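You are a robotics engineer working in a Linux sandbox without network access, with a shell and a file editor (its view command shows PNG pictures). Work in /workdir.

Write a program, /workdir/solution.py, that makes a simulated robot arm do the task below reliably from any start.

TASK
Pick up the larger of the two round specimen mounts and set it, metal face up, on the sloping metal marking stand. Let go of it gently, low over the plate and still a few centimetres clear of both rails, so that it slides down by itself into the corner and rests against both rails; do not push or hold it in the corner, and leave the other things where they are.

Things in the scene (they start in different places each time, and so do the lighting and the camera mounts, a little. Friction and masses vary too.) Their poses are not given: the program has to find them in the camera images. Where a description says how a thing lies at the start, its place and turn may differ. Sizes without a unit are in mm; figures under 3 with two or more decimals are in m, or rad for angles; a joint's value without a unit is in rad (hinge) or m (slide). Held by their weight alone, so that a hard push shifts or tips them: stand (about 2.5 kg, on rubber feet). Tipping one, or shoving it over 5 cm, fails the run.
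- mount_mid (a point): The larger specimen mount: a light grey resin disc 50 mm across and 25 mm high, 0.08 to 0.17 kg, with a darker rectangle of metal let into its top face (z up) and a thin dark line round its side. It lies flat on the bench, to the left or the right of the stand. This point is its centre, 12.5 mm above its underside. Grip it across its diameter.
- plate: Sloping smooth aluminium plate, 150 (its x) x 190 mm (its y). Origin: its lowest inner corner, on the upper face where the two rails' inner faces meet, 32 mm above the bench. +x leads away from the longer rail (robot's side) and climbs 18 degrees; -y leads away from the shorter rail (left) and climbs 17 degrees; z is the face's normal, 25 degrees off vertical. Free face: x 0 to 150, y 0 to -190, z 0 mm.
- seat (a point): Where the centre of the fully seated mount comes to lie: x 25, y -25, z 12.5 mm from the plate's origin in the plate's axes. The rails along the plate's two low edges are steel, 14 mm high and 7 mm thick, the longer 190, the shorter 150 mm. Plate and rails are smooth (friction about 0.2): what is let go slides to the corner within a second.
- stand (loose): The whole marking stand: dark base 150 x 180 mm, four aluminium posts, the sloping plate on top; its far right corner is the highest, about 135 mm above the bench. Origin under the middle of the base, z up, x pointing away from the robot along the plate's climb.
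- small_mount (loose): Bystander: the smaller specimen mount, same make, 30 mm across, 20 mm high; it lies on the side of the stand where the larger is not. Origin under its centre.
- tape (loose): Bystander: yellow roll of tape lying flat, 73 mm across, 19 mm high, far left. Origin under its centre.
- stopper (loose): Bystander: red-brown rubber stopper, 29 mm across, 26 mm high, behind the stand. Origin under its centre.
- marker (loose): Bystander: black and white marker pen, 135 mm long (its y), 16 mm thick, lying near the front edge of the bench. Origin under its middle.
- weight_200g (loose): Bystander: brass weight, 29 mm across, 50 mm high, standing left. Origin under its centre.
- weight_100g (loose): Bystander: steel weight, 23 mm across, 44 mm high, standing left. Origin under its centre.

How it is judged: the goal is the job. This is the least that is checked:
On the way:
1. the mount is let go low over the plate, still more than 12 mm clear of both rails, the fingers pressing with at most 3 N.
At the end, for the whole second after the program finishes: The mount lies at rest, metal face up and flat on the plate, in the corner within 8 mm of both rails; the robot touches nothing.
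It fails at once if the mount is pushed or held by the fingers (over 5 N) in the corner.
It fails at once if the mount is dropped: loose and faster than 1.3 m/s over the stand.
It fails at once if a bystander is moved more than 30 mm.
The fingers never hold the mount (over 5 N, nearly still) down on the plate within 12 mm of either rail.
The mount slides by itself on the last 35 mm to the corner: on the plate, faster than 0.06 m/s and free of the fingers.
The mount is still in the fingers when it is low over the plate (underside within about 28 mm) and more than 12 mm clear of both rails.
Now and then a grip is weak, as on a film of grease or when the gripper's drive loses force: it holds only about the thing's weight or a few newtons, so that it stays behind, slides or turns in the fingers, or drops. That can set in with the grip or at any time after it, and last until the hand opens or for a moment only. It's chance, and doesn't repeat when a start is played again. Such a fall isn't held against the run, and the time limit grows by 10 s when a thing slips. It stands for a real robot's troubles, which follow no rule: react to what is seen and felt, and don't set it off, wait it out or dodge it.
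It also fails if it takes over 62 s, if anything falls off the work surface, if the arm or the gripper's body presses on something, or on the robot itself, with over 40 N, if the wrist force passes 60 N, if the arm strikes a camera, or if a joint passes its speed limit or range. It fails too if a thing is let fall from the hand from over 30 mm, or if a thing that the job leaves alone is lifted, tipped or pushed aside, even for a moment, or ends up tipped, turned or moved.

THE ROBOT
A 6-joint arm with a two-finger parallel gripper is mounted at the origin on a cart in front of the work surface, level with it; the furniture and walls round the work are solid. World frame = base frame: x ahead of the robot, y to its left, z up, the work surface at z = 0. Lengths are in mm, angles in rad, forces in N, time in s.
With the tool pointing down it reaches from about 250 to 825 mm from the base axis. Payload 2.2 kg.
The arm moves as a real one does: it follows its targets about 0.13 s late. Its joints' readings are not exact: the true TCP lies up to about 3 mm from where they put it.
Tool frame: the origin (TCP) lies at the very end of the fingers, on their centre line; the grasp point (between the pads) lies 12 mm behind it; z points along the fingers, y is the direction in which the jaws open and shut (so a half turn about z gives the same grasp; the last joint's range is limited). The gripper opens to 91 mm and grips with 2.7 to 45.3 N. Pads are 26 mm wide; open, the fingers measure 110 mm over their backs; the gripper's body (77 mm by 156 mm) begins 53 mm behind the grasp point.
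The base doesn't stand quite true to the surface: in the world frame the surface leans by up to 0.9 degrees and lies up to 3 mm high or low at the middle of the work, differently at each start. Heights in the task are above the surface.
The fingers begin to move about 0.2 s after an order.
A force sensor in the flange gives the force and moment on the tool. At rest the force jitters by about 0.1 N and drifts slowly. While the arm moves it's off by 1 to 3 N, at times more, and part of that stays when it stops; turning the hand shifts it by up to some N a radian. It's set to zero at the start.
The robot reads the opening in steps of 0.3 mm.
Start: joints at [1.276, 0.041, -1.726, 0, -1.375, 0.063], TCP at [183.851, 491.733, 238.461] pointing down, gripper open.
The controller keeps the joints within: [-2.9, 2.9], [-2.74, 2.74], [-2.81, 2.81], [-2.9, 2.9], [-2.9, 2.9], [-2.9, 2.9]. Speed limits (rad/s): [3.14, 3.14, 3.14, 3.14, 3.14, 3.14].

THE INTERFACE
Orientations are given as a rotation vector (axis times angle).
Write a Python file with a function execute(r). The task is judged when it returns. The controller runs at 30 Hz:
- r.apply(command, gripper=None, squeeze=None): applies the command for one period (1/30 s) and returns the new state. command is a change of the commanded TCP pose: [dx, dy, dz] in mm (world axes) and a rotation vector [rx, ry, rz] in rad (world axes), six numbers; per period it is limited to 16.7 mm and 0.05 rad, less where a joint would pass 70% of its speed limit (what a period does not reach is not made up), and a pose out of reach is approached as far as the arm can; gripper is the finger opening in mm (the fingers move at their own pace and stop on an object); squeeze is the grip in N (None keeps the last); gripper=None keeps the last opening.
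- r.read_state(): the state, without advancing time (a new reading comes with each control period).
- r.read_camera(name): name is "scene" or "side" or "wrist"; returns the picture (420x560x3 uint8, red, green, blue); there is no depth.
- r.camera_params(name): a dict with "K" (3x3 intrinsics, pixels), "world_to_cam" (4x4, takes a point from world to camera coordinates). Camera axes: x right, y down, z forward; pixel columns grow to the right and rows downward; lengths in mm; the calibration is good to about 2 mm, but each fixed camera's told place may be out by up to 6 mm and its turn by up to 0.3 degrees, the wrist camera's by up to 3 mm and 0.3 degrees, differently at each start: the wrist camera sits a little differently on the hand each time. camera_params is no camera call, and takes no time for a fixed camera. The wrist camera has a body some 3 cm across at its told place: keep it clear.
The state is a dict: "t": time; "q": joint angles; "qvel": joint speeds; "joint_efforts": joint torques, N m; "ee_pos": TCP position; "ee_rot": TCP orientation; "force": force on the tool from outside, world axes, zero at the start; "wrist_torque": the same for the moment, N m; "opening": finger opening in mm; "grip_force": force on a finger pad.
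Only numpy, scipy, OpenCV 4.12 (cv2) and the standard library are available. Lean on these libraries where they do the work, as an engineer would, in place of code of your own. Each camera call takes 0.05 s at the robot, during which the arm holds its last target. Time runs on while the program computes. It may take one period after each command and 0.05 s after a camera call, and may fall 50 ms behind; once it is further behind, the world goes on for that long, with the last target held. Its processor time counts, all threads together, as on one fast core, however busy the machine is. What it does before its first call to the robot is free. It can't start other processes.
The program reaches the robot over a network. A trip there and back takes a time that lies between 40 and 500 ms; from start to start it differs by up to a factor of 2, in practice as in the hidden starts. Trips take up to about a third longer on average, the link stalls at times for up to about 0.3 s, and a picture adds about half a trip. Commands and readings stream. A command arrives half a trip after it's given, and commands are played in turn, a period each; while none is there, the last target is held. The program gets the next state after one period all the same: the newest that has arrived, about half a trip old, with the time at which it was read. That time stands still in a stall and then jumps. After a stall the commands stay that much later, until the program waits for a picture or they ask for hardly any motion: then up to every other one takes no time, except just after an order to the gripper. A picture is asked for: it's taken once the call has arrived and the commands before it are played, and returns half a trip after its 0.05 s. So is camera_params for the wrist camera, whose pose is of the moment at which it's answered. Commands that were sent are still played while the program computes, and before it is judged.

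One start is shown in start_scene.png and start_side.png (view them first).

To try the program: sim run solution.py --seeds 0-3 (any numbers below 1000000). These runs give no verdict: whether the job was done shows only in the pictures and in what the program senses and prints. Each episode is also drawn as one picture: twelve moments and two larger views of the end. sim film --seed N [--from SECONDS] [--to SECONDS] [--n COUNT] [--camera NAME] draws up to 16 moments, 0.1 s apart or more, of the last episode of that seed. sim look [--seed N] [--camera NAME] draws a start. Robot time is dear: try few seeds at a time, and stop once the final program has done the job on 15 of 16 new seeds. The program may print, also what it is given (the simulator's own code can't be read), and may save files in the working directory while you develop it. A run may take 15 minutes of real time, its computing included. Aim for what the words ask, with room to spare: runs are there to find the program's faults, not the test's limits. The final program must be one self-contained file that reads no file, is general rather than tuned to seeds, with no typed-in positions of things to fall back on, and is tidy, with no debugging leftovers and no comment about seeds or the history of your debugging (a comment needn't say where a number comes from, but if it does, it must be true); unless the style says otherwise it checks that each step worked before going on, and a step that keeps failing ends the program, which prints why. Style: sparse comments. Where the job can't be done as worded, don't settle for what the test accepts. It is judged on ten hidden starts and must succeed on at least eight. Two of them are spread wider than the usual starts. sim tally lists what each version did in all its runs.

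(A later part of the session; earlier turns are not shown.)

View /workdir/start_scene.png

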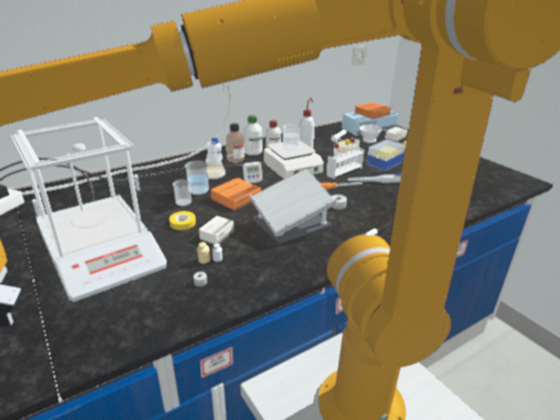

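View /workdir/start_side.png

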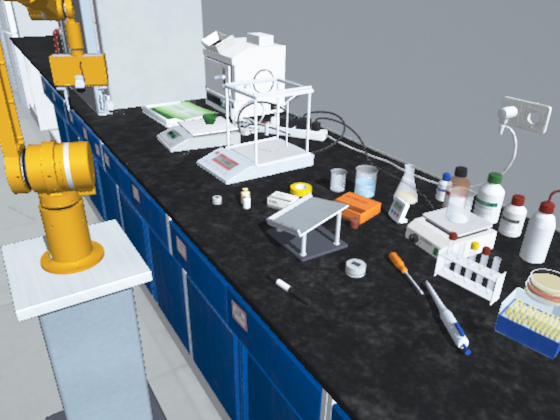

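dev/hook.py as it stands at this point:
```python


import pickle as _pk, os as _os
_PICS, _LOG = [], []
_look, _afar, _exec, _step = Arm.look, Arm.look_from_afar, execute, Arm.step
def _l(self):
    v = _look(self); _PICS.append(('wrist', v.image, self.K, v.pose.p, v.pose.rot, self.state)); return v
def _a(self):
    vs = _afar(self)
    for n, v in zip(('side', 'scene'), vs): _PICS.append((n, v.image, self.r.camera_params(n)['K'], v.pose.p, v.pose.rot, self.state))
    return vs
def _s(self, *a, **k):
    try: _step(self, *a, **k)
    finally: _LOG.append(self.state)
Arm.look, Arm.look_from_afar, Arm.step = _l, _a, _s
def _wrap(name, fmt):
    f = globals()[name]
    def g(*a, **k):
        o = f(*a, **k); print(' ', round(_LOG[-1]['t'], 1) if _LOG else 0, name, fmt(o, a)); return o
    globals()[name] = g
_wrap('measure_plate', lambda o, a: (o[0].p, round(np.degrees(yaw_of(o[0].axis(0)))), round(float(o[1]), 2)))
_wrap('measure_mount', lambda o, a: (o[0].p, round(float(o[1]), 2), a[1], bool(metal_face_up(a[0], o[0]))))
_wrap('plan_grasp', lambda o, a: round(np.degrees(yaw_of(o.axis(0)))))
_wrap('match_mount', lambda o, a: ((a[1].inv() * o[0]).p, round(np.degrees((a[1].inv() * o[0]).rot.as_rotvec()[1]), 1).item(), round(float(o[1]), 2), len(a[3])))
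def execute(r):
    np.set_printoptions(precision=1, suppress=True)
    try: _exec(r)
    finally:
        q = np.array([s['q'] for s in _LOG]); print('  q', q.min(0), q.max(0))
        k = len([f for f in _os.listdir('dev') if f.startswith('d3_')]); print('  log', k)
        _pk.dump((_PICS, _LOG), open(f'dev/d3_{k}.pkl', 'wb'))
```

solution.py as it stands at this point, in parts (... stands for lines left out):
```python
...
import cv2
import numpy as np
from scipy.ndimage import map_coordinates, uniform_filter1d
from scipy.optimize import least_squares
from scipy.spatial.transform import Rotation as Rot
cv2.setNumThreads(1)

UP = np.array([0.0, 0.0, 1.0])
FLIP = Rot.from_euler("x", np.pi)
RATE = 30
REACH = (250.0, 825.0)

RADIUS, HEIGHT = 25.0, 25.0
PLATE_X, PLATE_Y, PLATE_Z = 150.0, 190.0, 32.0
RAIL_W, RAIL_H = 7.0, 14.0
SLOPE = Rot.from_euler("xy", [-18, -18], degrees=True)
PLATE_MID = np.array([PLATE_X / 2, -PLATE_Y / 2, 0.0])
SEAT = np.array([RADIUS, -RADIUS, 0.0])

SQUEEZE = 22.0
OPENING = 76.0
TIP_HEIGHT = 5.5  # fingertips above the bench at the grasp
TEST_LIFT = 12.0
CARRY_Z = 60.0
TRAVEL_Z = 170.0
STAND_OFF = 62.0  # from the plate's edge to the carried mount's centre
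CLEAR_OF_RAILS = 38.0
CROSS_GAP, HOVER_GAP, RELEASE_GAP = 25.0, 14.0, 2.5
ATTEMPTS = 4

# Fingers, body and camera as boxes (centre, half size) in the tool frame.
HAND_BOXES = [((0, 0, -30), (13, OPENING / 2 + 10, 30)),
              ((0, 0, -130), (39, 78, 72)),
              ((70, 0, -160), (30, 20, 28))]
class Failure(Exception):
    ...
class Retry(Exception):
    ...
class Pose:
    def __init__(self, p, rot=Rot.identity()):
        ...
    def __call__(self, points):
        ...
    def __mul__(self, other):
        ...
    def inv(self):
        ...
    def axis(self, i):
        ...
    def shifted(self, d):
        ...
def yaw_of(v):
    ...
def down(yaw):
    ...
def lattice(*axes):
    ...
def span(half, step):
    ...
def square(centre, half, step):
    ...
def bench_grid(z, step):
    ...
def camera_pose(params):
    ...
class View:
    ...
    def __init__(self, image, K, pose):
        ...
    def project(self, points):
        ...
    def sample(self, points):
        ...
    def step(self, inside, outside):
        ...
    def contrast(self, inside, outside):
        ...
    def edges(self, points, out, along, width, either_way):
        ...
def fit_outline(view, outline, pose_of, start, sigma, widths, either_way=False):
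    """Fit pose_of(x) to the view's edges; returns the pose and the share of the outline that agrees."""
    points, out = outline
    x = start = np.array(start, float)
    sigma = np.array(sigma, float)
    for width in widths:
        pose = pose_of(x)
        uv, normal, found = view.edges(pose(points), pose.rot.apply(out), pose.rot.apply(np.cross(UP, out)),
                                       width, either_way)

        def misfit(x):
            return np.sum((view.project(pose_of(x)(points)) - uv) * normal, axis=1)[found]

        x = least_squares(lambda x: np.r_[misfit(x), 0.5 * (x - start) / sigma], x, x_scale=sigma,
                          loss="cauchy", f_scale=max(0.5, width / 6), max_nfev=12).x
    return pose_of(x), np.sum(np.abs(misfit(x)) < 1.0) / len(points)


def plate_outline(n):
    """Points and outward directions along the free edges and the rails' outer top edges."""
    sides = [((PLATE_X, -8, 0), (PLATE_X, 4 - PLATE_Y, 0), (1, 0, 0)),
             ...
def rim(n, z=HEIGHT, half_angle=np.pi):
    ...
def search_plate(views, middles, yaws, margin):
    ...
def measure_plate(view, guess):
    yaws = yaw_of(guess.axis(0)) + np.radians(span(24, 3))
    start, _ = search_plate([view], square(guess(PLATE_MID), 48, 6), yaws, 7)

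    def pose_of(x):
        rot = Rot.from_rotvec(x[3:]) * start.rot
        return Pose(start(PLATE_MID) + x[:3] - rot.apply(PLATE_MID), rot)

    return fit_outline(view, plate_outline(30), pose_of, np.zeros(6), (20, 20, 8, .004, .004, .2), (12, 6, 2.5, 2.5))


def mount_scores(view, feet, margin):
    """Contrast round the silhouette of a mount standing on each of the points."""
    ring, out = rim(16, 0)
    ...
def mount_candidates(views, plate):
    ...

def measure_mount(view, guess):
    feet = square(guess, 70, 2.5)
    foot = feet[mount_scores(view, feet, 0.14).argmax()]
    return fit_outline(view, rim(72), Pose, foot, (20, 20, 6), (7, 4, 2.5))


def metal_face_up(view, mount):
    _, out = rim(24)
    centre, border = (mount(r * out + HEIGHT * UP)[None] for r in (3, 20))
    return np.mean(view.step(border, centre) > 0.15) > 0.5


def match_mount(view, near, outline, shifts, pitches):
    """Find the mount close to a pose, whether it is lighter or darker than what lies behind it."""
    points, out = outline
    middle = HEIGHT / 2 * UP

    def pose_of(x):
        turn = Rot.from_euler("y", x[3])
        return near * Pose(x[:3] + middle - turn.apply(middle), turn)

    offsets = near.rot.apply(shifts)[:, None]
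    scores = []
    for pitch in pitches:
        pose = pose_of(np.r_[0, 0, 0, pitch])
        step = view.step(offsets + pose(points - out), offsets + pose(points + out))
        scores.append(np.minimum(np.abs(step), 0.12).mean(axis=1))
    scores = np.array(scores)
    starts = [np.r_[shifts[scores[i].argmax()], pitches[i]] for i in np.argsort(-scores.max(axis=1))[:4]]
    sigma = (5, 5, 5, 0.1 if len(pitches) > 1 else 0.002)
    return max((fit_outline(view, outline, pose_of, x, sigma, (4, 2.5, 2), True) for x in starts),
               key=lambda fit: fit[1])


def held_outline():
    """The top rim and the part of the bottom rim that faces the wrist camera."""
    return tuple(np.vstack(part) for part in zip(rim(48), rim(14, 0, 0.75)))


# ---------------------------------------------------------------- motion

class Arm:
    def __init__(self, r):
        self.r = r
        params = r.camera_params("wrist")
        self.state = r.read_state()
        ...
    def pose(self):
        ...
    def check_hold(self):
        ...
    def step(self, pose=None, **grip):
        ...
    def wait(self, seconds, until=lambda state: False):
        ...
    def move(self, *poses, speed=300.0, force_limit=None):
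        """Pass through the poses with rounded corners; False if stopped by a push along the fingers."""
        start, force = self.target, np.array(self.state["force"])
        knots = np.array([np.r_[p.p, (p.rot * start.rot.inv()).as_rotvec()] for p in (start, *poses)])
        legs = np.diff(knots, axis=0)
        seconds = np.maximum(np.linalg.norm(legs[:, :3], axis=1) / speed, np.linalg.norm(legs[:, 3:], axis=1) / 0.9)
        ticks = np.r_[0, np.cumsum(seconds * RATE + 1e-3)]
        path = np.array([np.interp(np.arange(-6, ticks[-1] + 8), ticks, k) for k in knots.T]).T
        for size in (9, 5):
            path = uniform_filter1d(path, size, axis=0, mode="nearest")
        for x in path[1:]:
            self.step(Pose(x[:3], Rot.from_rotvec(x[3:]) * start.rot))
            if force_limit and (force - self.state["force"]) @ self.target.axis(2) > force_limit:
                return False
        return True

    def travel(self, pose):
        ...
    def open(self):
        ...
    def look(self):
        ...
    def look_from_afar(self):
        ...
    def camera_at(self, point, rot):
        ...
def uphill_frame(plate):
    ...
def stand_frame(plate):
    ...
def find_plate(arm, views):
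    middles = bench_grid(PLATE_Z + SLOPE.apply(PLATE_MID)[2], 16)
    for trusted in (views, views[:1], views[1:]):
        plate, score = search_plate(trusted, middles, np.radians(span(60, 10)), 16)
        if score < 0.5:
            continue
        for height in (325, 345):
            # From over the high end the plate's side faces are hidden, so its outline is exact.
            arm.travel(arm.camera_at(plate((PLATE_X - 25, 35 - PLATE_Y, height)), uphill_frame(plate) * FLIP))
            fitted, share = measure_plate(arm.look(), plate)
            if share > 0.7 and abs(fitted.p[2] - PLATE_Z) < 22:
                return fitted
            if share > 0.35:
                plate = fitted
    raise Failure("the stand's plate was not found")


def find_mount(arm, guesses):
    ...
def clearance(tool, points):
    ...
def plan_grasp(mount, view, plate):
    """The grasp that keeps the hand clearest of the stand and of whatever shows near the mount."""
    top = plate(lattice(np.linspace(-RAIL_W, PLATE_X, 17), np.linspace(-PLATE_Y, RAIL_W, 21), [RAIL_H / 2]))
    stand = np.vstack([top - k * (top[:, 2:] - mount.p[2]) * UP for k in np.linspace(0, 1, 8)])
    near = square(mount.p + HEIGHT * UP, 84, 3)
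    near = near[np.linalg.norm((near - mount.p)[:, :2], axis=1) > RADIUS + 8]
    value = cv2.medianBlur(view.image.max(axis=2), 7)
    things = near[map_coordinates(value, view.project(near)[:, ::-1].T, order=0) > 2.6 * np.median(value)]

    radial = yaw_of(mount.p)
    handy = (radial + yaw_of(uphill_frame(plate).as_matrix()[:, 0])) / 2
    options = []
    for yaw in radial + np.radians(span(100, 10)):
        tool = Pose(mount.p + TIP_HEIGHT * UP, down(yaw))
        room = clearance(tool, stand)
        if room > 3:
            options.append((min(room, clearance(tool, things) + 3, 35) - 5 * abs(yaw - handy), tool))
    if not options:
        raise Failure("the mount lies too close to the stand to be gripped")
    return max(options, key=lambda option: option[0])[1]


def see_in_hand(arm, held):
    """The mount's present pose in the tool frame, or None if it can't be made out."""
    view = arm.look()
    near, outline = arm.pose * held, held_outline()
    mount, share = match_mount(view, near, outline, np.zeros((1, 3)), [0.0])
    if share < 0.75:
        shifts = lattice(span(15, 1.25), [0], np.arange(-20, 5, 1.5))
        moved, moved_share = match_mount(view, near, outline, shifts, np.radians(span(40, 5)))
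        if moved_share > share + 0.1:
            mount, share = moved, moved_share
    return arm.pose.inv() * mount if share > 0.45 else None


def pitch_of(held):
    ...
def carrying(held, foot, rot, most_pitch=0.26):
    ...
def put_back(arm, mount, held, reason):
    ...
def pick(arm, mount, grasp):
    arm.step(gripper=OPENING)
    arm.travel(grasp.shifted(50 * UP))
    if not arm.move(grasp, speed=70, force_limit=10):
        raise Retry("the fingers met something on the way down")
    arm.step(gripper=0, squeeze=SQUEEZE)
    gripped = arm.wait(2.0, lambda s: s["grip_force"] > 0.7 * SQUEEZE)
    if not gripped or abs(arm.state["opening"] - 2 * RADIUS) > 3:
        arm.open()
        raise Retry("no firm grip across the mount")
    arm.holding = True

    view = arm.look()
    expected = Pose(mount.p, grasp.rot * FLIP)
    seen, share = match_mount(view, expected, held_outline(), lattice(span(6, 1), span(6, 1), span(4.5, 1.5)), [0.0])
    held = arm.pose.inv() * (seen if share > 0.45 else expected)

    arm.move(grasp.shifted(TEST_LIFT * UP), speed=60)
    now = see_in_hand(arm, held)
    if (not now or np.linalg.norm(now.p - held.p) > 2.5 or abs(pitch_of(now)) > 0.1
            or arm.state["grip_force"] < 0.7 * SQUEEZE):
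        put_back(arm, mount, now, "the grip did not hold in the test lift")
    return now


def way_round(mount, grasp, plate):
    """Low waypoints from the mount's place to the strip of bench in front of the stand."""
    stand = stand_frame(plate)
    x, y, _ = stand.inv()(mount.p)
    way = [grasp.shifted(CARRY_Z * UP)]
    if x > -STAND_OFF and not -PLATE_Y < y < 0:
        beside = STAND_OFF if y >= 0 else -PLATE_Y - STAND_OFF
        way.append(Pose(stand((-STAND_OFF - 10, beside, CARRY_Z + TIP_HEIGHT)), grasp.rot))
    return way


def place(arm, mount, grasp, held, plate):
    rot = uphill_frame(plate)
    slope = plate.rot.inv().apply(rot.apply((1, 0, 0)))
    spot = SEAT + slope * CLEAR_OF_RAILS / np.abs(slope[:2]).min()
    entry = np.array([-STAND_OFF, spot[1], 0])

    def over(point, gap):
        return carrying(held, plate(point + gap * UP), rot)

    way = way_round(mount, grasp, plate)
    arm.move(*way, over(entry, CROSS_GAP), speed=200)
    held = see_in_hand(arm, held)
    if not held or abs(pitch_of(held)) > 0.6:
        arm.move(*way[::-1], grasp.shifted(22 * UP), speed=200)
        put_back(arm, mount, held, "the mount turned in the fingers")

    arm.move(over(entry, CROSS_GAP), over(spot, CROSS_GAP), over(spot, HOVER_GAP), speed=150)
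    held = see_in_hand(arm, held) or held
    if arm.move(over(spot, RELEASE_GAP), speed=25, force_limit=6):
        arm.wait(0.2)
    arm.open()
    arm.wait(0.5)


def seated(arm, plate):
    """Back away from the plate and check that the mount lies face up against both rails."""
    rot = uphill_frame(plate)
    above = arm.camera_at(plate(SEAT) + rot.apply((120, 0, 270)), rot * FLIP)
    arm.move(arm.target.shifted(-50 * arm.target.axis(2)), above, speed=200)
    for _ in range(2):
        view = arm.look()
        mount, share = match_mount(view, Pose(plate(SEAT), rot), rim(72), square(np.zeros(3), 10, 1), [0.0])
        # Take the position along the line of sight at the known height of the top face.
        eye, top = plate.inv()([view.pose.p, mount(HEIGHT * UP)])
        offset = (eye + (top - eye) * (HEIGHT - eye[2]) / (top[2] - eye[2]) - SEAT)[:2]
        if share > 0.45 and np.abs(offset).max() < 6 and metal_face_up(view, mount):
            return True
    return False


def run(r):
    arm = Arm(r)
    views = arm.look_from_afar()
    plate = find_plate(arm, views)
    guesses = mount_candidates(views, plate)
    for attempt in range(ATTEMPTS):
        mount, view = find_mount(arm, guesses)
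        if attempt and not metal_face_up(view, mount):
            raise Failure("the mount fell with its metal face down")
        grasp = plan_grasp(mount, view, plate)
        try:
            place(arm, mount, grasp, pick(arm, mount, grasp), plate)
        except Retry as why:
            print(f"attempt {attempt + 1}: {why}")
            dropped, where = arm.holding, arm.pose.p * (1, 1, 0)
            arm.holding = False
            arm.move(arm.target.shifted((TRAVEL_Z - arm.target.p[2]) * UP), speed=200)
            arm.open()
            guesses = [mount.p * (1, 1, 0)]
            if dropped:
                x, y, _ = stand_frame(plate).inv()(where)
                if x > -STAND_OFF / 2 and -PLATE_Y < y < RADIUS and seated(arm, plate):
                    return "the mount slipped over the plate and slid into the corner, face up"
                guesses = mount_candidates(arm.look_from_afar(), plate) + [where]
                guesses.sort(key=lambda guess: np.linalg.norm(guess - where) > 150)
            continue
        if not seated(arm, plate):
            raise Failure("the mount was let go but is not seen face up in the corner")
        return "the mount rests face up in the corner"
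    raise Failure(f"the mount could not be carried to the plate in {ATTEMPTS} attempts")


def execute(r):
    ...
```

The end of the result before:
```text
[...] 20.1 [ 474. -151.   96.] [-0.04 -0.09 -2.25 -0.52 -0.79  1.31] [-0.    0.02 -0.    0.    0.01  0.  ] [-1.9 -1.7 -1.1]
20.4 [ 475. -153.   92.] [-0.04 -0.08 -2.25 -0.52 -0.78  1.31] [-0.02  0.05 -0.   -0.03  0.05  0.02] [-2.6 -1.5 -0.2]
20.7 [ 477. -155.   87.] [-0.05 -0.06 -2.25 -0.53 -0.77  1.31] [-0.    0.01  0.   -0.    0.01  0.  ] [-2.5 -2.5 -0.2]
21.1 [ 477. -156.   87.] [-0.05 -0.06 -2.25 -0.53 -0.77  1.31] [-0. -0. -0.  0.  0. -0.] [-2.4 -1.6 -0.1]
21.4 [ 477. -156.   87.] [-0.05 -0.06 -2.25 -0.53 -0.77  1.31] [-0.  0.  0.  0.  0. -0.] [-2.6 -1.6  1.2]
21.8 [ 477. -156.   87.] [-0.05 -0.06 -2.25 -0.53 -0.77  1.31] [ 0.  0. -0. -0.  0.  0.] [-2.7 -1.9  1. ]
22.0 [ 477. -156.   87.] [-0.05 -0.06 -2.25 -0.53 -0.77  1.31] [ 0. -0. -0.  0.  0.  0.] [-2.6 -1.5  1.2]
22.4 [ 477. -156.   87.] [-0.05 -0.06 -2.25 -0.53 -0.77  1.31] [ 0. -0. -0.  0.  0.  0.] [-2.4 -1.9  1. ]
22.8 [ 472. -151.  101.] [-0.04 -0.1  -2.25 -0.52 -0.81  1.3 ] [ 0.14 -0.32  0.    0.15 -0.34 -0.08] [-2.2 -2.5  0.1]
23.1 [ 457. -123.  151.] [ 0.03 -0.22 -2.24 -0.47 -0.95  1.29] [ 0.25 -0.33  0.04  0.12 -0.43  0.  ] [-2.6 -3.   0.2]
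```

```bash
cd /workdir; python3 - <<'E'
s=open('solution.py').read()
def rep(a,b):
    global s
    assert s.count(a)==1,a
    s=s.replace(a,b)
def between(a,b,new):
    global s
    i,j=s.index(a),s.index(b); s=s[:i]+new+s[j:]
rep("OPENING = 76.0","OPENING = 72.0")
rep("CARRY_Z = 60.0\n","")
rep("STAND_OFF = 62.0","STAND_OFF = 55.0")
rep("CROSS_GAP, HOVER_GAP, RELEASE_GAP = 25.0, 14.0, 2.5","HOVER_GAP, RELEASE_GAP = 22.0, 2.5")
rep("SEAT = np.array([RADIUS, -RADIUS, 0.0])\n","SEAT = np.array([RADIUS, -RADIUS, 0.0])\nMARKER_LENGTH = 135.0\n")
rep('''        x = least_squares(lambda x: np.r_[misfit(x), 0.5 * (x - start) / sigma], x, x_scale=sigma,
                          loss="cauchy", f_scale=max(0.5, width / 6), max_nfev=12).x
''','''        def residuals(x, scale=max(0.5, width / 6)):
            e = misfit(x)  # robust for the edges, quadratic for the prior
            return np.r_[np.sign(e) * scale * np.sqrt(np.log1p((e / scale) ** 2)), (x - start) / sigma]

        x = least_squares(residuals, x, x_scale=sigma, max_nfev=12).x
''')
rep("(20, 20, 8, .004, .004, .2)","(20, 20, 12, .008, .008, .2)")
rep("rim(72), Pose, foot, (20, 20, 6)","rim(72), Pose, foot, (20, 20, 12)")
rep("def match_mount(view, near, outline, shifts, pitches):","def match_mount(view, near, shifts, pitches=(0.0,), pitch_sigma=0.002):")
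rep('''    points, out = outline
    middle =''','''    # The top rim, and the part of the bottom rim that faces the wrist camera.
    points, out = outline = [np.vstack(part) for part in zip(rim(48), rim(14, 0, 0.75))]
    middle =''')
rep('''    sigma = (5, 5, 5, 0.1 if len(pitches) > 1 else 0.002)
    return max((fit_outline(view, outline, pose_of, x, sigma, (4, 2.5, 2), True) for x in starts),
               key=lambda fit: fit[1])
''','''    fits = [fit_outline(view, outline, pose_of, x, (3, 3, 3, pitch_sigma), (4, 2.5, 2), True) for x in starts]
    return max(fits, key=lambda fit: fit[1])
''')
between("def held_outline","# ---------------------------------------------------------------- motion",'''def things_near(view, mount):
    """Points on whatever stands out from the dark bench round the mount."""
    side = span(110, 2)
    points = mount.p + lattice(side, side, [HEIGHT / 2 + 4])
    value = cv2.medianBlur(view.image.max(axis=2), 7)
    bright = map_coordinates(value, view.project(points)[:, ::-1].T, order=0) > 2.4 * np.median(value)
    bright &= np.linalg.norm((points - mount.p)[:, :2], axis=1) > RADIUS + 8
    _, labels = cv2.connectedComponents(bright.reshape(len(side), -1).astype(np.uint8))
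    things = [np.zeros((0, 3))]
    for label in np.flatnonzero(np.bincount(labels.ravel())[1:] > 30) + 1:
        blob = points[labels.ravel() == label]
        things.append(blob)
        spread, axes = np.linalg.eigh(np.cov(blob.T))
        width, length = np.sqrt(12 * spread[1:])
        if width < 22 and length > 1.5 * width:  # the marker's label: its black ends don't show
            things += [blob[::3] + k * axes[:, 2] for k in span(0.6 * MARKER_LENGTH, 20)]
    return np.vstack(things)


''')
between("    near = square(mount.p + HEIGHT * UP, 84, 3)","    radial = yaw_of(mount.p)","    things = things_near(view, mount)\n")
rep("clearance(tool, things) + 3, 35)","clearance(tool, things) + 3, 30)")
rep('''        seconds = np.maximum(np.linalg.norm(legs[:, :3], axis=1) / speed, np.linalg.norm(legs[:, 3:], axis=1) / 0.9)
''','''        turn, swing = np.linalg.norm(legs[:, 3:], axis=1), np.abs(np.diff(yaw_of(knots.T)))
        seconds = np.max([np.linalg.norm(legs[:, :3], axis=1) / speed, turn / 0.9, (turn + swing) / 1.5], axis=0)
''')
rep('''    near, outline = arm.pose * held, held_outline()
    mount, share = match_mount(view, near, outline, np.zeros((1, 3)), [0.0])
''','''    near = arm.pose * held
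    mount, share = match_mount(view, near, np.zeros((1, 3)), pitch_sigma=0.015)
''')
rep("match_mount(view, near, outline, shifts, np.radians(span(40, 5)))","match_mount(view, near, shifts, np.radians(span(40, 5)), 0.05)")
rep("match_mount(view, expected, held_outline(), lattice(span(6, 1), span(6, 1), span(4.5, 1.5)), [0.0])","match_mount(view, expected, lattice(span(8, 1), span(6, 1), span(4.5, 1.5)))")
rep("match_mount(view, Pose(plate(SEAT), rot), rim(72), square(np.zeros(3), 10, 1), [0.0])","match_mount(view, Pose(plate(SEAT), rot), square(np.zeros(3), 10, 1))")
between("def way_round","def seated",'''def place(arm, mount, grasp, held, plate):
    rot = uphill_frame(plate)
    slope = plate.rot.inv().apply(rot.apply((1, 0, 0)))
    x, y, _ = SEAT + slope * CLEAR_OF_RAILS / np.abs(slope[:2]).min()  # straight uphill of the seat

    def over(y, gap):
        return carrying(held, plate((x, y, gap)), rot)

    # Come in low from the side, over the short rail or over the free right edge.
    if stand_frame(plate).inv()(mount.p)[1] > 10:
        way = [over(STAND_OFF, HOVER_GAP + RAIL_H), over(-RADIUS, HOVER_GAP + RAIL_H)]
    else:
        way = [over(-PLATE_Y - STAND_OFF, HOVER_GAP)]
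    way.insert(0, grasp.shifted((way[0].p[2] - grasp.p[2]) * UP))
    arm.move(*way, over(y, HOVER_GAP), speed=220)

    held = see_in_hand(arm, held)
    if not held or abs(pitch_of(held)) > 0.6:
        arm.move(*way[::-1], grasp.shifted(HOVER_GAP * UP), speed=220)
        put_back(arm, mount, held, "the mount turned in the fingers")
    if arm.move(over(y, RELEASE_GAP), speed=30, force_limit=6):
        arm.wait(0.2)
    arm.open()
    arm.wait(0.5)


''')
rep("if x > -STAND_OFF / 2 and -PLATE_Y < y < RADIUS and seated","if x > -RADIUS and -PLATE_Y - STAND_OFF < y < STAND_OFF and seated")
open('solution.py','w').write(s)
h=open('dev/hook.py').read().replace("len(a[3])","len(a[2])");open('dev/hook.py','w').write(h)
E
cat > dev/t3.py <<'E'
import sys;sys.path.insert(0,'.')
from solution import *
import pickle
I=[]
for k in sys.argv[1:]:
    P,L=pickle.load(open(f'dev/d3_{k}.pkl','rb'))
    V=[View(d[1],d[2],Pose(d[3],d[4])) for d in P]
    pl,_=search_plate(V[:2],bench_grid(PLATE_Z + SLOPE.apply(PLATE_MID)[2], 16),np.radians(span(60, 10)), 16);pl,s=measure_plate(V[2],pl)
    m,s2=measure_mount(V[3],mount_candidates(V[:2],pl)[0]); g=plan_grasp(m,V[3],pl)
    sm,s3=match_mount(V[-1], Pose(pl(SEAT), uphill_frame(pl)), square(np.zeros(3), 10, 1))
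    print(pl.p,s,m.p,s2,pl.inv()(sm.p),s3)
    im=V[3].image[...,::-1].copy()
    for u in V[3].project(things_near(V[3],m)): cv2.circle(im,tuple(u.astype(int)),0,(0,0,255))
    for u in V[3].project(g(lattice([-13,0,13],[-46,-36,36,46],[-10]))): cv2.circle(im,tuple(u.astype(int)),2,(0,255,0))
    I.append(im)
I+=[I[0]*0]*(-len(I)%3)
cv2.imwrite('dev/m.png',np.vstack([np.hstack(I[i:i+3]) for i in range(0,len(I),3)]))
E
python3 dev/t3.py 0 1 2
```

View /workdir/dev/m.png

```text
[ 460.86453905 -161.93174493   34.95583882] 1.0 [ 413.93302092 -472.34331404    0.8444364 ] 1.0 [ 22.60746273 -21.60510607  -4.54820433] 0.7419354838709677
[ 558.83798239 -113.59941186   32.91644259] 1.0 [ 428.23218627 -349.91422944   -4.41143217] 0.9722222222222222 [ 21.83901682 -22.79952846  -4.67237386] 0.7419354838709677
[437.31068607 -84.85581734  36.60189283] 1.0 [ 430.4003941  -417.73766249   -1.78195687] 1.0 [ 23.48029018 -22.53294282  -3.87878264] 0.7741935483870968
```

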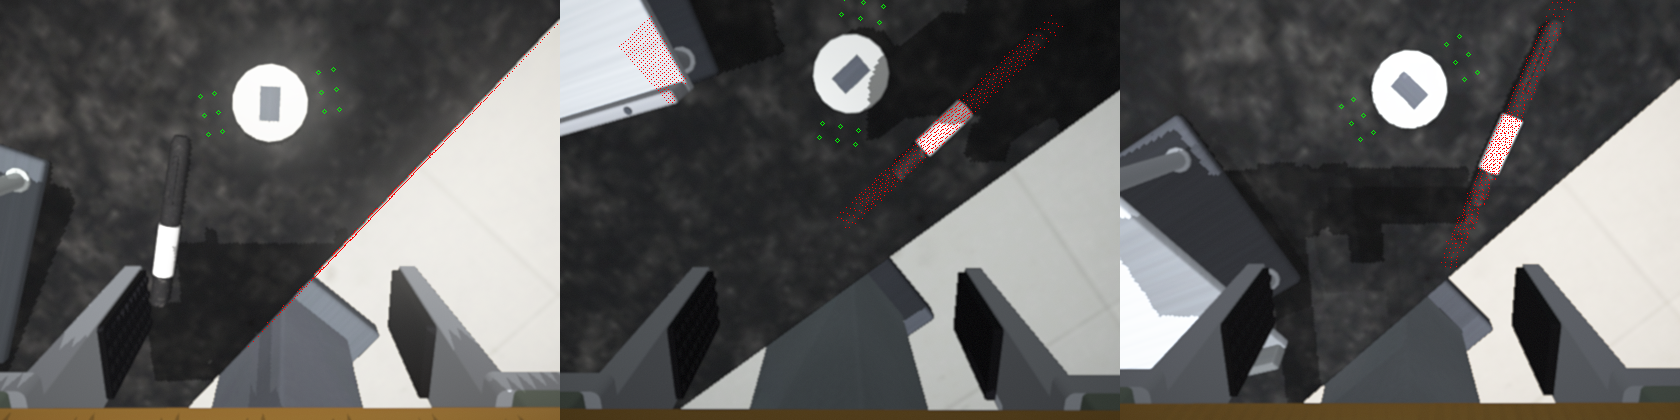

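```bash
cd /workdir; sed -i 's/side = span(110, 2)/side = span(160, 2)/; s/if width < 22 and length > 1.5 \* width:/if 9 < width < 22 and 1.4 * width < length < 50:/' solution.py; python3 dev/t3.py 0 1 2
python3 - <<'E'
s=open('solution.py').read()
a="    if arm.move(over(y, RELEASE_GAP), speed=30, force_limit=6):\n"
s=s.replace(a,'''    arm.move(over(y, 3), speed=30); arm.wait(.8); f0=arm.state['force'].copy(); n0=len(_LOG)
    arm.move(over(y, -7), speed=2.5, force_limit=2.5); arm.wait(.5)
    print([(round(plate.inv()((Pose(s['ee_pos'],Rot.from_rotvec(s['ee_rot']))*held).p)[2].item(),1), round(((s['force']-f0)@plate.axis(2)).item(),1)) for s in _LOG[n0::5]])
'''+a)
open('dev/p4.py','w').write(s+open('dev/hook.py').read())
E
for s in 9 3 4; do sim run dev/p4.py --seeds $s; done
```

View /workdir/dev/m.png

```text
[ 460.86453905 -161.93174493   34.95583882] 1.0 [ 413.93302092 -472.34331404    0.8444364 ] 1.0 [ 22.60746273 -21.60510607  -4.54820433] 0.7419354838709677
[ 558.83798239 -113.59941186   32.91644259] 1.0 [ 428.23218627 -349.91422944   -4.41143217] 0.9722222222222222 [ 21.83901682 -22.79952846  -4.67237386] 0.7419354838709677
[437.31068607 -84.85581734  36.60189283] 1.0 [ 430.4003941  -417.73766249   -1.78195687] 1.0 [ 23.48029018 -22.53294282  -3.87878264] 0.7741935483870968
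seed 9: ran (30.49 s, 0.23 s of it while the program computed)
  peaks (forces smoothed over 0.04 s; joint_speed as a share of its limit): {'wrist_N': 21.07, 'joint_speed': 0.33}
  printed:
      5.0 measure_plate (array([ 414. , -212.6,   35.3]), 13, 1.0)
      7.9 measure_mount (array([450. , 133.4,  -0. ]), 1.0, array([445., 135.,   0.]), True)
      7.9 plan_grasp -13
      12.4 match_mount (array([-2.6, -1. , -2.5]), 0.0, 0.98, 1547)
      14.2 match_mount (array([-0.2,  0. , -0.1]), 0.5, 0.98, 1)
      17.7 match_mount (array([-0.4, -0. , -0.7]), 0.1, 0.94, 1)
    [(3.8, -0.0), (3.8, 0.4), (3.8, 0.1), (3.8, -0.0), (3.8, 0.0), (3.7, 0.1), (3.2, 0.5), (2.8, 0.2), (2.4, 0.5), (2.0, -0.1), (2.0, 0.3), (1.4, 0.1), (1.0, 0.1), (0.5, 0.1), (0.1, 0.1), (-0.4, 0.9), (-0.9, 0.5), (-1.0, 0.7), (-1.5, 0.1), (-1.7, 0.5), (-2.2, 0.2), (-2.7, 0.0), (-3.0, 1.7), (-3.2, 5.1), (-3.3, 13.9), (-3.3, 16.4)]
      28.2 match_mount (array([-3.4,  0.6, -4.2]), 0.0, 0.79, 441)
    done: the mount rests face up in the corner
      q [-0.4 -0.7 -2.4 -0.4 -1.4  0.1] [ 1.3  0.2 -1.7  0.  -0.5  0.8]
      log 3
seed 9 drawn, picture: /workdir/pics/film_10_9.png
1 run
seed 3: ran (28.56 s, 0.33 s of it while the program computed)
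  peaks (forces smoothed over 0.04 s; joint_speed as a share of its limit): {'wrist_N': 16.03, 'joint_speed': 0.43}
  printed:
      4.5 measure_plate (array([ 396.9, -148.8,   32.2]), 4, 0.98)
      6.5 measure_mount (array([ 490. , -417.9,   -4.8]), 1.0, array([ 490., -420.,    0.]), True)
      6.5 plan_grasp -100
      11.2 match_mount (array([-1.1, -0.2,  0.1]), 0.0, 0.77, 1547)
      12.8 match_mount (array([-0.1,  0. , -0.1]), 0.9, 0.81, 1)
      16.8 match_mount (array([-0.2, -0.2,  0.6]), 0.2, 0.63, 1)
      16.8 match_mount (array([-0.4, -0.1,  3.7]), 17.4, 0.48, 425)
    [(3.2, 0.4), (3.2, 0.3), (3.2, 0.3), (3.2, 0.3), (3.8, -0.2), (3.3, 0.3), (3.0, -0.7), (2.7, -0.1), (2.1, 0.3), (1.6, -0.1), (1.3, -0.1), (1.1, 0.3), (0.7, -0.3), (0.2, 0.3), (-0.3, 1.0), (-0.7, 0.2), (-1.1, 0.0), (-1.4, 0.4), (-1.8, 0.9), (-2.2, 5.3), (-2.3, 12.7), (-2.3, 15.9)]
      26.4 match_mount (array([-3.5, -0.2, -4.8]), 0.0, 0.79, 441)
    done: the mount rests face up in the corner
      q [-0.7 -0.8 -2.4 -0.4 -1.4  0.1] [ 1.3  0.6 -1.5  0.  -0.6  1.1]
      log 4
seed 3 drawn, picture: /workdir/pics/film_11_3.png
1 run
seed 4: ran (28.1 s, 0.25 s of it while the program computed)
  peaks (forces smoothed over 0.04 s; joint_speed as a share of its limit): {'wrist_N': 13.1, 'joint_speed': 0.52}
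  printed:
      4.7 measure_plate (array([436.3, -74.1,  36.2]), -19, 1.0)
      7.0 measure_mount (array([ 584.9, -344.2,   -1.8]), 1.0, array([ 585., -340.,    0.]), True)
      7.0 plan_grasp -50
      11.0 match_mount (array([-0.7,  0.2,  0.7]), 0.0, 0.9, 1547)
      12.5 match_mount (array([-0.1,  0. , -0. ]), 0.5, 0.94, 1)
      16.1 match_mount (array([-0.6,  0.1, -0.8]), 0.1, 0.92, 1)
    [(4.0, -0.0), (3.9, 0.6), (3.9, 0.2), (3.9, 0.9), (3.9, 0.4), (3.3, 0.7), (3.0, 0.8), (2.5, 0.7), (2.2, 0.8), (1.8, 0.9), (1.5, 0.7), (0.9, 1.0), (0.1, 0.8), (-0.2, 1.0), (-0.7, 1.1), (-1.1, 1.5), (-1.4, 1.1), (-1.8, 1.2), (-2.1, 2.2), (-2.5, 1.7), (-2.9, 1.9), (-3.1, 6.1), (-3.2, 11.1), (-3.3, 15.2)]
      26.0 match_mount (array([-3.5, -0.1, -4.9]), 0.0, 0.79, 441)
    done: the mount rests face up in the corner
      q [-0.5 -0.5 -2.3 -0.6 -1.4  0.1] [ 1.3  0.6 -1.4  0.  -0.8  1.5]
      log 5
seed 4 drawn, picture: /workdir/pics/film_12_4.png
1 run
```

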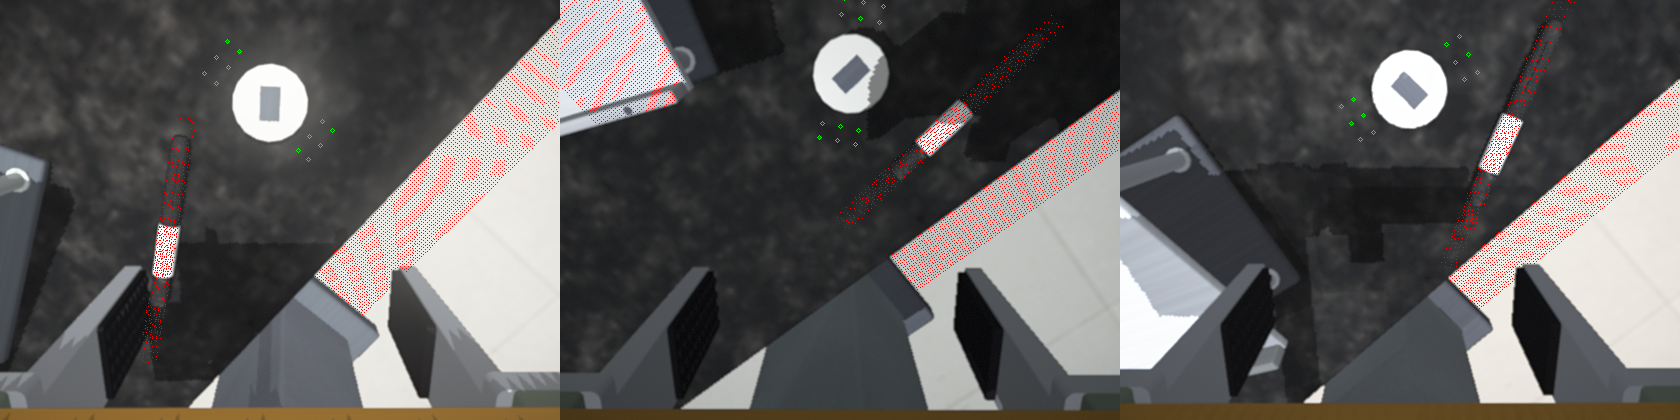

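```bash
cd /workdir; python3 - <<'E'
s=open('solution.py').read()
s=s.replace("MARKER_LENGTH = 135.0\n","MARKER_LENGTH = 135.0\nPLATE_BIAS = 2.5  # the camera puts the plate about this much higher than touch does\n")
s=s.replace("                return fitted\n","                return fitted.shifted(-PLATE_BIAS * fitted.axis(2))\n")
open('solution.py','w').write(s)
E
cat > dev/t4.py <<'E'
import sys;sys.path.insert(0,'.')
from solution import *
import pickle,time,glob
np.set_printoptions(precision=1,suppress=True)
rng=np.random.default_rng(0);I=[];bad=n=0;t0=time.process_time()
class A: pass
for k in sys.argv[1:]:
    P,L=pickle.load(open(f'dev/d3_{k}.pkl','rb'))
    V=[View(d[1],d[2],Pose(d[3],d[4])) for d in P];T=[Pose(d[5]['ee_pos'],Rot.from_rotvec(d[5]['ee_rot'])) for d in P]
    h=T[4].inv()*match_mount(V[4],T[4]*Pose((0,0,6),FLIP),lattice(span(8, 1), span(6, 1), span(4.5, 1.5)))[0]
    for i in (5,len(V)-2):
        a=A();a.pose=T[i];a.look=lambda:V[i];res=''
        for j in range(8):
            R=Rot.from_euler('y',rng.uniform(-.5,.5)*(j%2)); d=np.array([rng.uniform(-8,8),0,-rng.uniform(0,14)])*(j>0)
            slip=Pose(d+12.5*UP-R.apply(12.5*UP),R)
            o=see_in_hand(a,h*slip.inv()); n+=1
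            if o is None: res+=' None';bad+=1;continue
            e=h.inv()*o; ok=np.linalg.norm(e.p)<2.5 and e.rot.magnitude()<.1
            bad+=not ok; res+=' ok' if ok else f' {e.p}/{np.degrees(pitch_of(o)):.0f}'
        print(k,i,res)
    I.append(cv2.resize(V[-2].image[200:,160:400,::-1],None,fx=2,fy=2))
print(bad,n,(time.process_time()-t0)/n)
I+=[I[0]*0]*(-len(I)%3)
cv2.imwrite('dev/m.png',np.vstack([np.hstack(I[i:i+3]) for i in range(0,len(I),3)]))
E
python3 dev/t4.py 0 1 2 3 4 5
```

View /workdir/dev/m.png

```text
0 5  ok ok [-1.7 -0.2  1.4]/13 ok ok ok ok ok
0 7  [-1.8  0.2 -1.7]/1 [-2.   0.2 -1.8]/2 ok [-2.   0.2 -1.8]/2 [-2.   0.2 -1.8]/1 [-2.   0.1 -1.8]/2 ok [-2.   0.2 -1.9]/2
1 5  ok ok ok ok ok ok ok ok
1 7  ok ok ok ok ok ok ok ok
2 5  ok ok ok ok ok ok ok ok
2 7  ok ok ok ok ok ok ok ok
3 5  ok ok ok ok ok ok ok ok
3 6  ok ok ok ok ok ok ok ok
4 5  ok [-0.2  0.1  3.1]/13 [-0.1  0.1  3.1]/13 ok [ 0.2 -0.   4. ]/15 [-0.   0.1  3.2]/13 ok ok
4 6  ok ok [-8.6 -0.3  7.7]/22 ok ok ok ok None
5 5  ok ok ok ok ok ok ok ok
5 6  ok ok ok ok ok ok ok ok
13 96 0.07868162758333332
```

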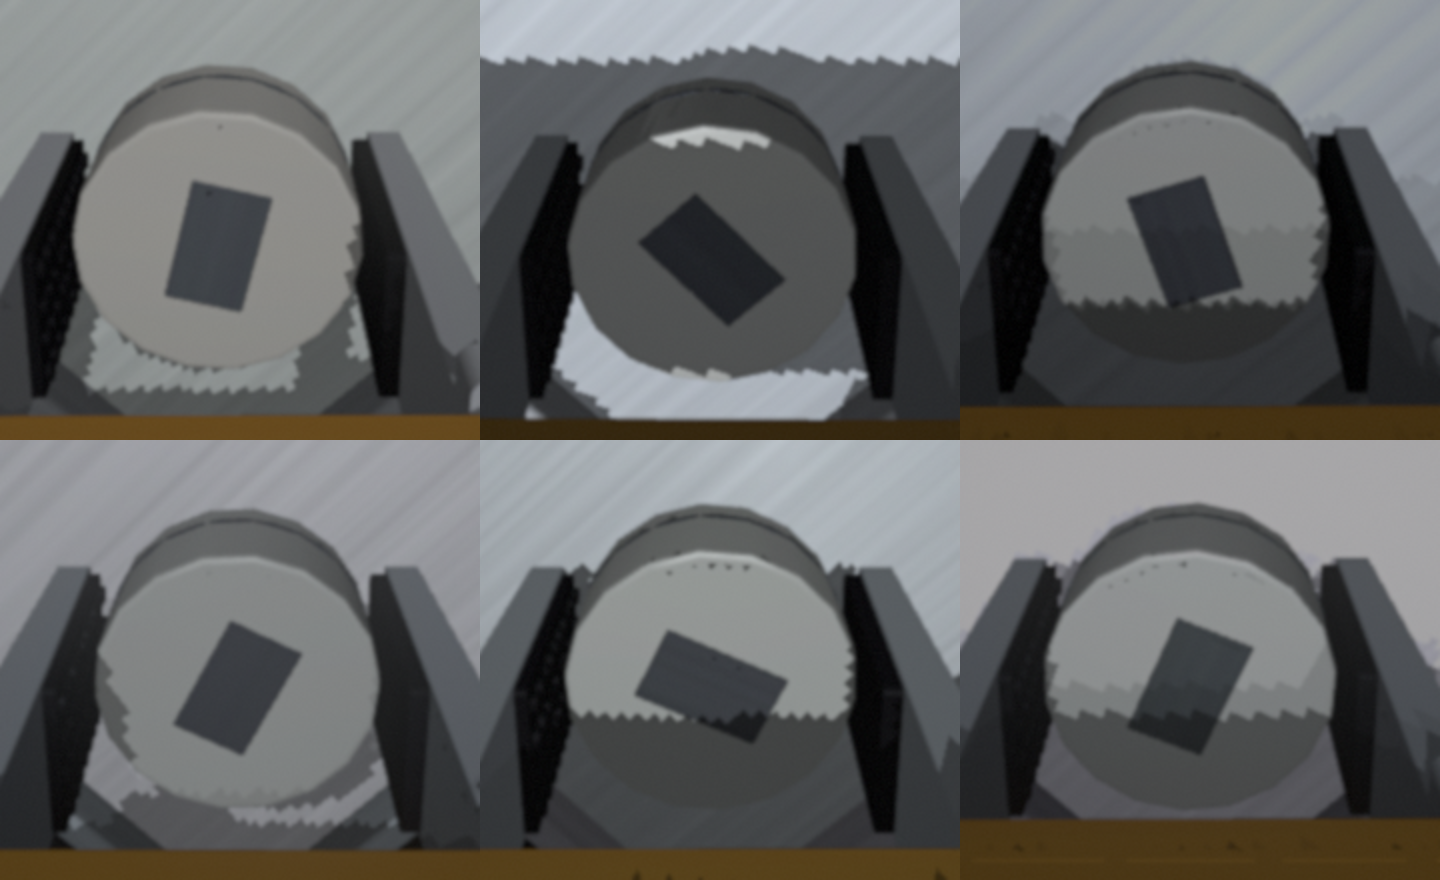

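```bash
cd /workdir; cat > dev/t5.py <<'E'
import sys;sys.path.insert(0,'.')
from solution import *
import pickle
for k in (0,2,3,4,5):
    P,L=pickle.load(open(f'dev/d3_{k}.pkl','rb'))
    V=[View(d[1],d[2],Pose(d[3],d[4])) for d in P];T=[Pose(d[5]['ee_pos'],Rot.from_rotvec(d[5]['ee_rot'])) for d in P]
    for ps in (.002,.015):
        m,s=match_mount(V[4],T[4]*Pose((0,0,6),FLIP),lattice(span(8, 1), span(6, 1), span(4.5, 1.5)),pitch_sigma=ps)
        g=lattice(span(16,.1),span(16,.1),[25]); im=V[4].sample(m(g).reshape(321,321,3))
        b=(im<(np.percentile(im,5)+np.median(im))/2).astype(np.uint8)
        c=max(cv2.findContours(b,0,1)[0],key=cv2.contourArea); r=cv2.minAreaRect(c)
        print(k,(T[4].inv()*m).p.round(1),round(np.degrees(pitch_of(T[4].inv()*m)),1),round(s,2),(np.array(r[0])/10-16).round(1),(np.array(r[1])/10).round(1))
E
python3 dev/t5.py
```

```text
0 [ 0.1 -1.9  5.3] 0.0 0.71 [ 0.6 -2.8] [13.6 18. ]
0 [-1.2 -1.9  6.4] 1.4 0.89 [ 0.7 -2.8] [13.8 17.9]
2 [-0.7 -0.6  7.7] 0.0 0.87 [-0.  -0.3] [22.7 13.8]
2 [-1.  -0.6  7.8] 0.6 0.9 [-0.1 -0.4] [22.6 13.8]
3 [-2.8  1.4  8.9] 0.0 0.98 [ 0.6 -1.2] [14.  20.9]
3 [-3.1  1.4  9.1] 0.7 1.0 [ 0.6 -1.3] [14.  20.8]
4 [-1.   0.2  6.4] 0.0 0.77 [-0.1 -0.1] [22.8 13.9]
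4 [-1.1  0.3  6.4] 0.7 0.79 [-0.1 -0.3] [22.8 13.8]
5 [-0.5  0.2  5.7] 0.0 0.89 [ 0.1 -0.2] [13.9 22.8]
5 [-0.8  0.2  5.9] 0.7 0.92 [ 0.1 -0.3] [13.9 22.7]
```

```bash
cd /workdir; python3 - <<'E'
s=open('solution.py').read()
def rep(a,b):
    global s
    assert s.count(a)==1,a
    s=s.replace(a,b)
def between(a,b,new):
    global s
    i,j=s.index(a),s.index(b); s=s[:i]+new+s[j:]
rep("RADIUS, HEIGHT = 25.0, 25.0\n","RADIUS, HEIGHT = 25.0, 25.0\nMETAL = np.array([11.5, 7.0, 0.0])  # half size of the metal rectangle\n")
between("def metal_face_up","    middle = HEIGHT / 2 * UP",'''def metal_outline(spin):
    out = np.repeat([(1, 0, 0), (0, 1, 0), (-1, 0, 0), (0, -1, 0)], 6, axis=0)
    points = (out + np.cross(UP, out) * np.tile(span(0.75, 0.3), 4)[:, None]) * METAL + HEIGHT * UP
    turn = Rot.from_euler("z", spin)
    return turn.apply(points), turn.apply(out)


def find_metal(view, mount):
    """The outline of the metal rectangle in the mount's frame, or None if the top face shows none."""
    spins = np.radians(span(90, 2))
    points, out = np.array([metal_outline(spin) for spin in spins]).swapaxes(0, 1)
    steps = [view.step(mount(points + k * out), mount(points - k * out)) for k in (0.4, 0.8, 1.5)]
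    best = np.clip(steps, 0, 0.5).sum(axis=(0, 2)).argmax()
    return (points[best], out[best]) if np.mean(steps[-1][best] > 0.08) > 0.6 else None


def match_mount(view, near, shifts, pitches=(0.0,), pitch_sigma=0.015, metal=None):
    """Find the mount close to a pose, whether it is lighter or darker than what lies behind it."""
    # The top rim, and the part of the bottom rim that faces the wrist camera.
    parts = [rim(48), rim(14, 0, 0.75)] + ([metal] if metal else [])
    points, out = outline = [np.vstack(part) for part in zip(*parts)]
''')
rep("[:4]]","[:6]]")
rep("def see_in_hand(arm, held):","def see_in_hand(arm, held, metal):")
rep("np.zeros((1, 3)), pitch_sigma=0.015)","np.zeros((1, 3)), metal=metal)")
rep("np.radians(span(40, 5)), 0.05)","np.radians(span(40, 4)), 0.05, metal)")
rep('''    held = arm.pose.inv() * (seen if share > 0.45 else expected)
''','''    seen = seen if share > 0.45 else expected
    held, metal = arm.pose.inv() * seen, find_metal(view, seen)
''')
rep("now = see_in_hand(arm, held)","now = see_in_hand(arm, held, metal)")
rep("np.linalg.norm(now.p - held.p) > 2.5","np.linalg.norm(now.p - held.p) > 3")
rep("    return now\n","    return now, metal\n")
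rep("def place(arm, mount, grasp, held, plate):","def place(arm, plate, mount, grasp, held, metal):")
rep("held = see_in_hand(arm, held)","held = see_in_hand(arm, held, metal)")
rep("place(arm, mount, grasp, pick(arm, mount, grasp), plate)","place(arm, plate, mount, grasp, *pick(arm, mount, grasp))")
s=s.replace("metal_face_up(","find_metal(")
open('solution.py','w').write(s)
h=open('dev/hook.py').read().replace("metal_face_up","find_metal");open('dev/hook.py','w').write(h)
t=open('dev/t4.py').read().replace("    for i in (5","    metal=find_metal(V[4],T[4]*h);assert metal\n    for i in (5").replace("h*slip.inv())","h*slip.inv(),metal)");open('dev/t4.py','w').write(t)
E
python3 dev/t4.py 0 1 2 3 4 5
```

```text
0 5  ok ok ok ok ok ok ok ok
0 7  ok ok ok ok ok ok ok ok
1 5  ok ok ok ok ok ok ok ok
1 7  ok ok ok ok ok ok ok ok
2 5  ok ok ok ok ok ok ok ok
2 7  ok ok ok ok ok ok ok ok
3 5  ok ok ok ok ok ok ok ok
3 6  ok ok ok ok ok ok ok ok
4 5  ok ok ok ok ok ok ok ok
4 6  ok ok ok ok ok ok ok ok
5 5  ok ok ok ok ok ok ok ok
5 6  ok ok ok ok ok ok ok ok
0 96 0.11184516194791666
```

```bash
cd /workdir; cat solution.py dev/hook.py | sed "s/k = len(\[f for f in _os.listdir('dev') if f.startswith('d3_')\])/k = int(_LOG[0]['t'] * 1e4 + abs(_LOG[-1]['ee_pos'][0]) * 1e3) % 100000/" > dev/p3.py; sed -i "s/k = len(\[f for f in _os.listdir('dev') if f.startswith('d3_')\])/k = int(_LOG[0]['t'] * 1e4 + abs(_LOG[-1]['ee_pos'][0]) * 1e3) % 100000/" dev/hook.py; sim run dev/p3.py --seeds 10-17
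```

```text
seed 10: ran (23.74 s, 0.28 s of it while the program computed)
  peaks (forces smoothed over 0.04 s; joint_speed as a share of its limit): {'wrist_N': 1.71, 'joint_speed': 0.41}
  printed:
      5.1 measure_plate (array([ 474.4, -189.4,   34.3]), -16, 1.0)
      7.4 measure_mount (array([ 457.6, -506.9,   -0.9]), 1.0, array([ 455., -500.,    0.]), True)
      7.4 plan_grasp -68
      11.7 match_mount (array([-0.8,  2.2, -1.6]), 1.2, 0.94, 1547)
      13.3 match_mount (array([-0. ,  0. ,  0.1]), 0.1, 0.81, 1)
      16.7 match_mount (array([-0.5,  0.1, -0.6]), -0.4, 0.9, 1)
      21.5 match_mount (array([-3.9,  0.4, -2.4]), 0.8, 0.84, 441)
    done: the mount rests face up in the corner
      q [-0.8 -0.6 -2.3 -0.5 -1.4  0.1] [ 1.3  0.6 -1.4  0.  -0.7  1.2]
      log 8565
seed 11: ran (23.55 s, 0.28 s of it while the program computed)
  peaks (forces smoothed over 0.04 s; joint_speed as a share of its limit): {'wrist_N': 5.47, 'joint_speed': 0.28}
  printed:
      4.8 measure_plate (array([ 562. , -137.4,   30.2]), -22, 1.0)
      7.8 measure_mount (array([423. ,  54.9,  -5.6]), 1.0, array([410.,  60.,   0.]), True)
      7.8 plan_grasp -33
      12.3 match_mount (array([-1.8, -0.5, -1.6]), 0.5, 0.94, 1547)
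      13.8 match_mount (array([-0.,  0.,  0.]), -0.0, 0.86, 1)
      17.1 match_mount (array([-0.6,  0. , -1. ]), -0.5, 0.88, 1)
      21.6 match_mount (array([-5.1, -1.3, -3.6]), 0.4, 0.84, 441)
    done: the mount rests face up in the corner
      q [-0.1 -0.4 -2.2 -0.6 -1.4  0.1] [ 1.3  0.3 -1.7  0.  -0.8  1.6]
      log 90243
seed 12: ran (23.58 s, 0.29 s of it while the program computed)
  peaks (forces smoothed over 0.04 s; joint_speed as a share of its limit): {'wrist_N': 2.43, 'joint_speed': 0.52}
  printed:
      5.0 measure_plate (array([ 448.9, -108.6,   37.7]), -15, 1.0)
      7.3 measure_mount (array([ 591.7, -363.9,    1.9]), 1.0, array([ 590., -355.,    0.]), True)
      7.3 plan_grasp -42
      11.4 match_mount (array([-0.8,  0.6,  0.8]), 0.3, 0.94, 1547)
      13.0 match_mount (array([ 0.1, -0.1,  0.2]), -0.1, 0.9, 1)
      16.7 match_mount (array([-0.4,  0. , -0.6]), -0.4, 0.87, 1)
      21.4 match_mount (array([-5. , -0.7, -3.2]), 0.6, 0.76, 441)
    done: the mount rests face up in the corner
      q [-0.5 -0.6 -2.3 -0.5 -1.4  0.1] [ 1.3  0.7 -1.4  0.  -0.8  1.3]
      log 87242
seed 13: ran (22.84 s, 0.29 s of it while the program computed)
  peaks (forces smoothed over 0.04 s; joint_speed as a share of its limit): {'wrist_N': 2.38, 'joint_speed': 0.56}
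  printed:
      4.7 measure_plate (array([553.6, -93.5,  35.9]), -11, 1.0)
      6.8 measure_mount (array([ 564.8, -372.3,   -2.2]), 1.0, array([ 565., -365.,    0.]), True)
      6.8 plan_grasp -83
      11.5 match_mount (array([-3.2, -1.5,  1. ]), 0.9, 0.87, 1547)
      12.9 match_mount (array([-0. ,  0. ,  0.1]), -0.3, 0.81, 1)
      16.4 match_mount (array([-0.5,  0.1, -0.8]), -0.3, 0.88, 1)
      20.7 match_mount (array([-4.8, -0.2, -2.8]), 0.8, 0.74, 441)
    done: the mount rests face up in the corner
      q [-0.5 -0.4 -2.1 -0.5 -1.4  0.1] [ 1.3  0.6 -1.4  0.  -0.8  1.3]
      log 87505
seed 14: ran (23.83 s, 0.42 s of it while the program computed)
  peaks (forces smoothed over 0.04 s; joint_speed as a share of its limit): {'wrist_N': 1.53, 'joint_speed': 0.37}
  printed:
      4.7 measure_plate (array([ 453. , -286.1,   34.2]), 16, 1.0)
      7.4 measure_mount (array([420.7, 101.4,  -2.9]), 1.0, array([405.,  90.,   0.]), True)
      7.4 plan_grasp -6
      11.8 match_mount (array([-2.1, -0.5, -0.6]), -0.1, 0.9, 1547)
      13.3 match_mount (array([-0.,  0.,  0.]), -0.1, 0.85, 1)
      16.9 match_mount (array([-0.2,  0.1, -0.1]), 0.1, 0.73, 1)
      16.9 match_mount (array([-0.3,  0.1, -0.1]), 0.1, 0.76, 425)
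      21.7 match_mount (array([-5.1,  1. , -3.2]), 0.4, 0.79, 441)
    done: the mount rests face up in the corner
      q [-0.6 -0.7 -2.3 -0.2 -1.4 -0.2] [ 1.3  0.1 -1.7  0.1 -0.5  0.4]
      log 97664
seed 15: ran (25.07 s, 0.26 s of it while the program computed)
  peaks (forces smoothed over 0.04 s; joint_speed as a share of its limit): {'wrist_N': 3.29, 'joint_speed': 0.27}
  printed:
      5.2 measure_plate (array([ 617.6, -178. ,   33.6]), -21, 0.97)
      8.1 measure_mount (array([427.9,  11.3,   1.6]), 1.0, array([425.,  10.,   0.]), True)
      8.1 plan_grasp -28
      12.9 match_mount (array([ 2.7,  2.9, -2.1]), 1.2, 0.98, 1547)
      14.6 match_mount (array([0.1, 0. , 0.2]), -0.1, 0.92, 1)
      18.2 match_mount (array([-0.4, -0. , -0.6]), -0.3, 0.88, 1)
      22.8 match_mount (array([-3.3, -0.1, -2.2]), 0.7, 0.82, 441)
    done: the mount rests face up in the corner
      q [-0.2 -0.4 -2.2 -0.5 -1.4  0.1] [ 1.3  0.4 -1.7  0.  -0.8  1.5]
      log 51567
seed 16: ran (23.47 s, 0.3 s of it while the program computed)
  peaks (forces smoothed over 0.04 s; joint_speed as a share of its limit): {'wrist_N': 1.82, 'joint_speed': 0.45}
  printed:
      4.9 measure_plate (array([ 513.1, -102.5,   37.4]), -7, 1.0)
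      7.0 measure_mount (array([ 537.6, -391.4,    3. ]), 1.0, array([ 550., -385.,    0.]), True)
      7.0 plan_grasp -66
      11.6 match_mount (array([-1.1,  0.6,  0.6]), 0.9, 0.92, 1547)
      13.2 match_mount (array([-0.1,  0. ,  0.1]), 0.1, 0.81, 1)
      16.5 match_mount (array([-0.2,  0.1, -0.2]), -0.8, 0.87, 1)
      21.2 match_mount (array([-4.7,  0.6, -3.4]), 0.6, 0.85, 441)
    done: the mount rests face up in the corner
      q [-0.6 -0.5 -2.2 -0.5 -1.4  0.1] [ 1.3  0.6 -1.4  0.  -0.7  1.3]
      log 55849
seed 17: ran (23.34 s, 0.29 s of it while the program computed)
  peaks (forces smoothed over 0.04 s; joint_speed as a share of its limit): {'wrist_N': 2.15, 'joint_speed': 0.36}
  printed:
      4.7 measure_plate (array([ 545.7, -138.6,   38.3]), -7, 1.0)
      7.5 measure_mount (array([558.9,  60.9,   4.1]), 1.0, array([550.,  55.,   0.]), True)
      7.5 plan_grasp -24
      11.9 match_mount (array([-0.7,  0.7, -0.1]), 0.1, 0.95, 1547)
      13.5 match_mount (array([ 0.1, -0. ,  0.2]), -0.2, 0.95, 1)
      16.5 match_mount (array([-0.5, -0.1, -0.6]), 0.3, 0.91, 1)
      21.2 match_mount (array([-5. , -0.9, -3.4]), 0.7, 0.85, 441)
    done: the mount rests face up in the corner
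      q [-0.1 -0.5 -2.2 -0.5 -1.4  0.1] [ 1.3  0.4 -1.7  0.  -0.7  1.3]
      log 85544
seed 10 drawn, picture: /workdir/pics/film_20_10.png
seed 11 drawn, picture: /workdir/pics/film_20_11.png
seed 12 drawn, picture: /workdir/pics/film_20_12.png
seed 13 drawn, picture: /workdir/pics/film_20_13.png
seed 14 drawn, picture: /workdir/pics/film_20_14.png
seed 15 drawn, picture: /workdir/pics/film_20_15.png
seed 16 drawn, picture: /workdir/pics/film_20_16.png
seed 17 drawn, picture: /workdir/pics/film_20_17.png
8 run
```

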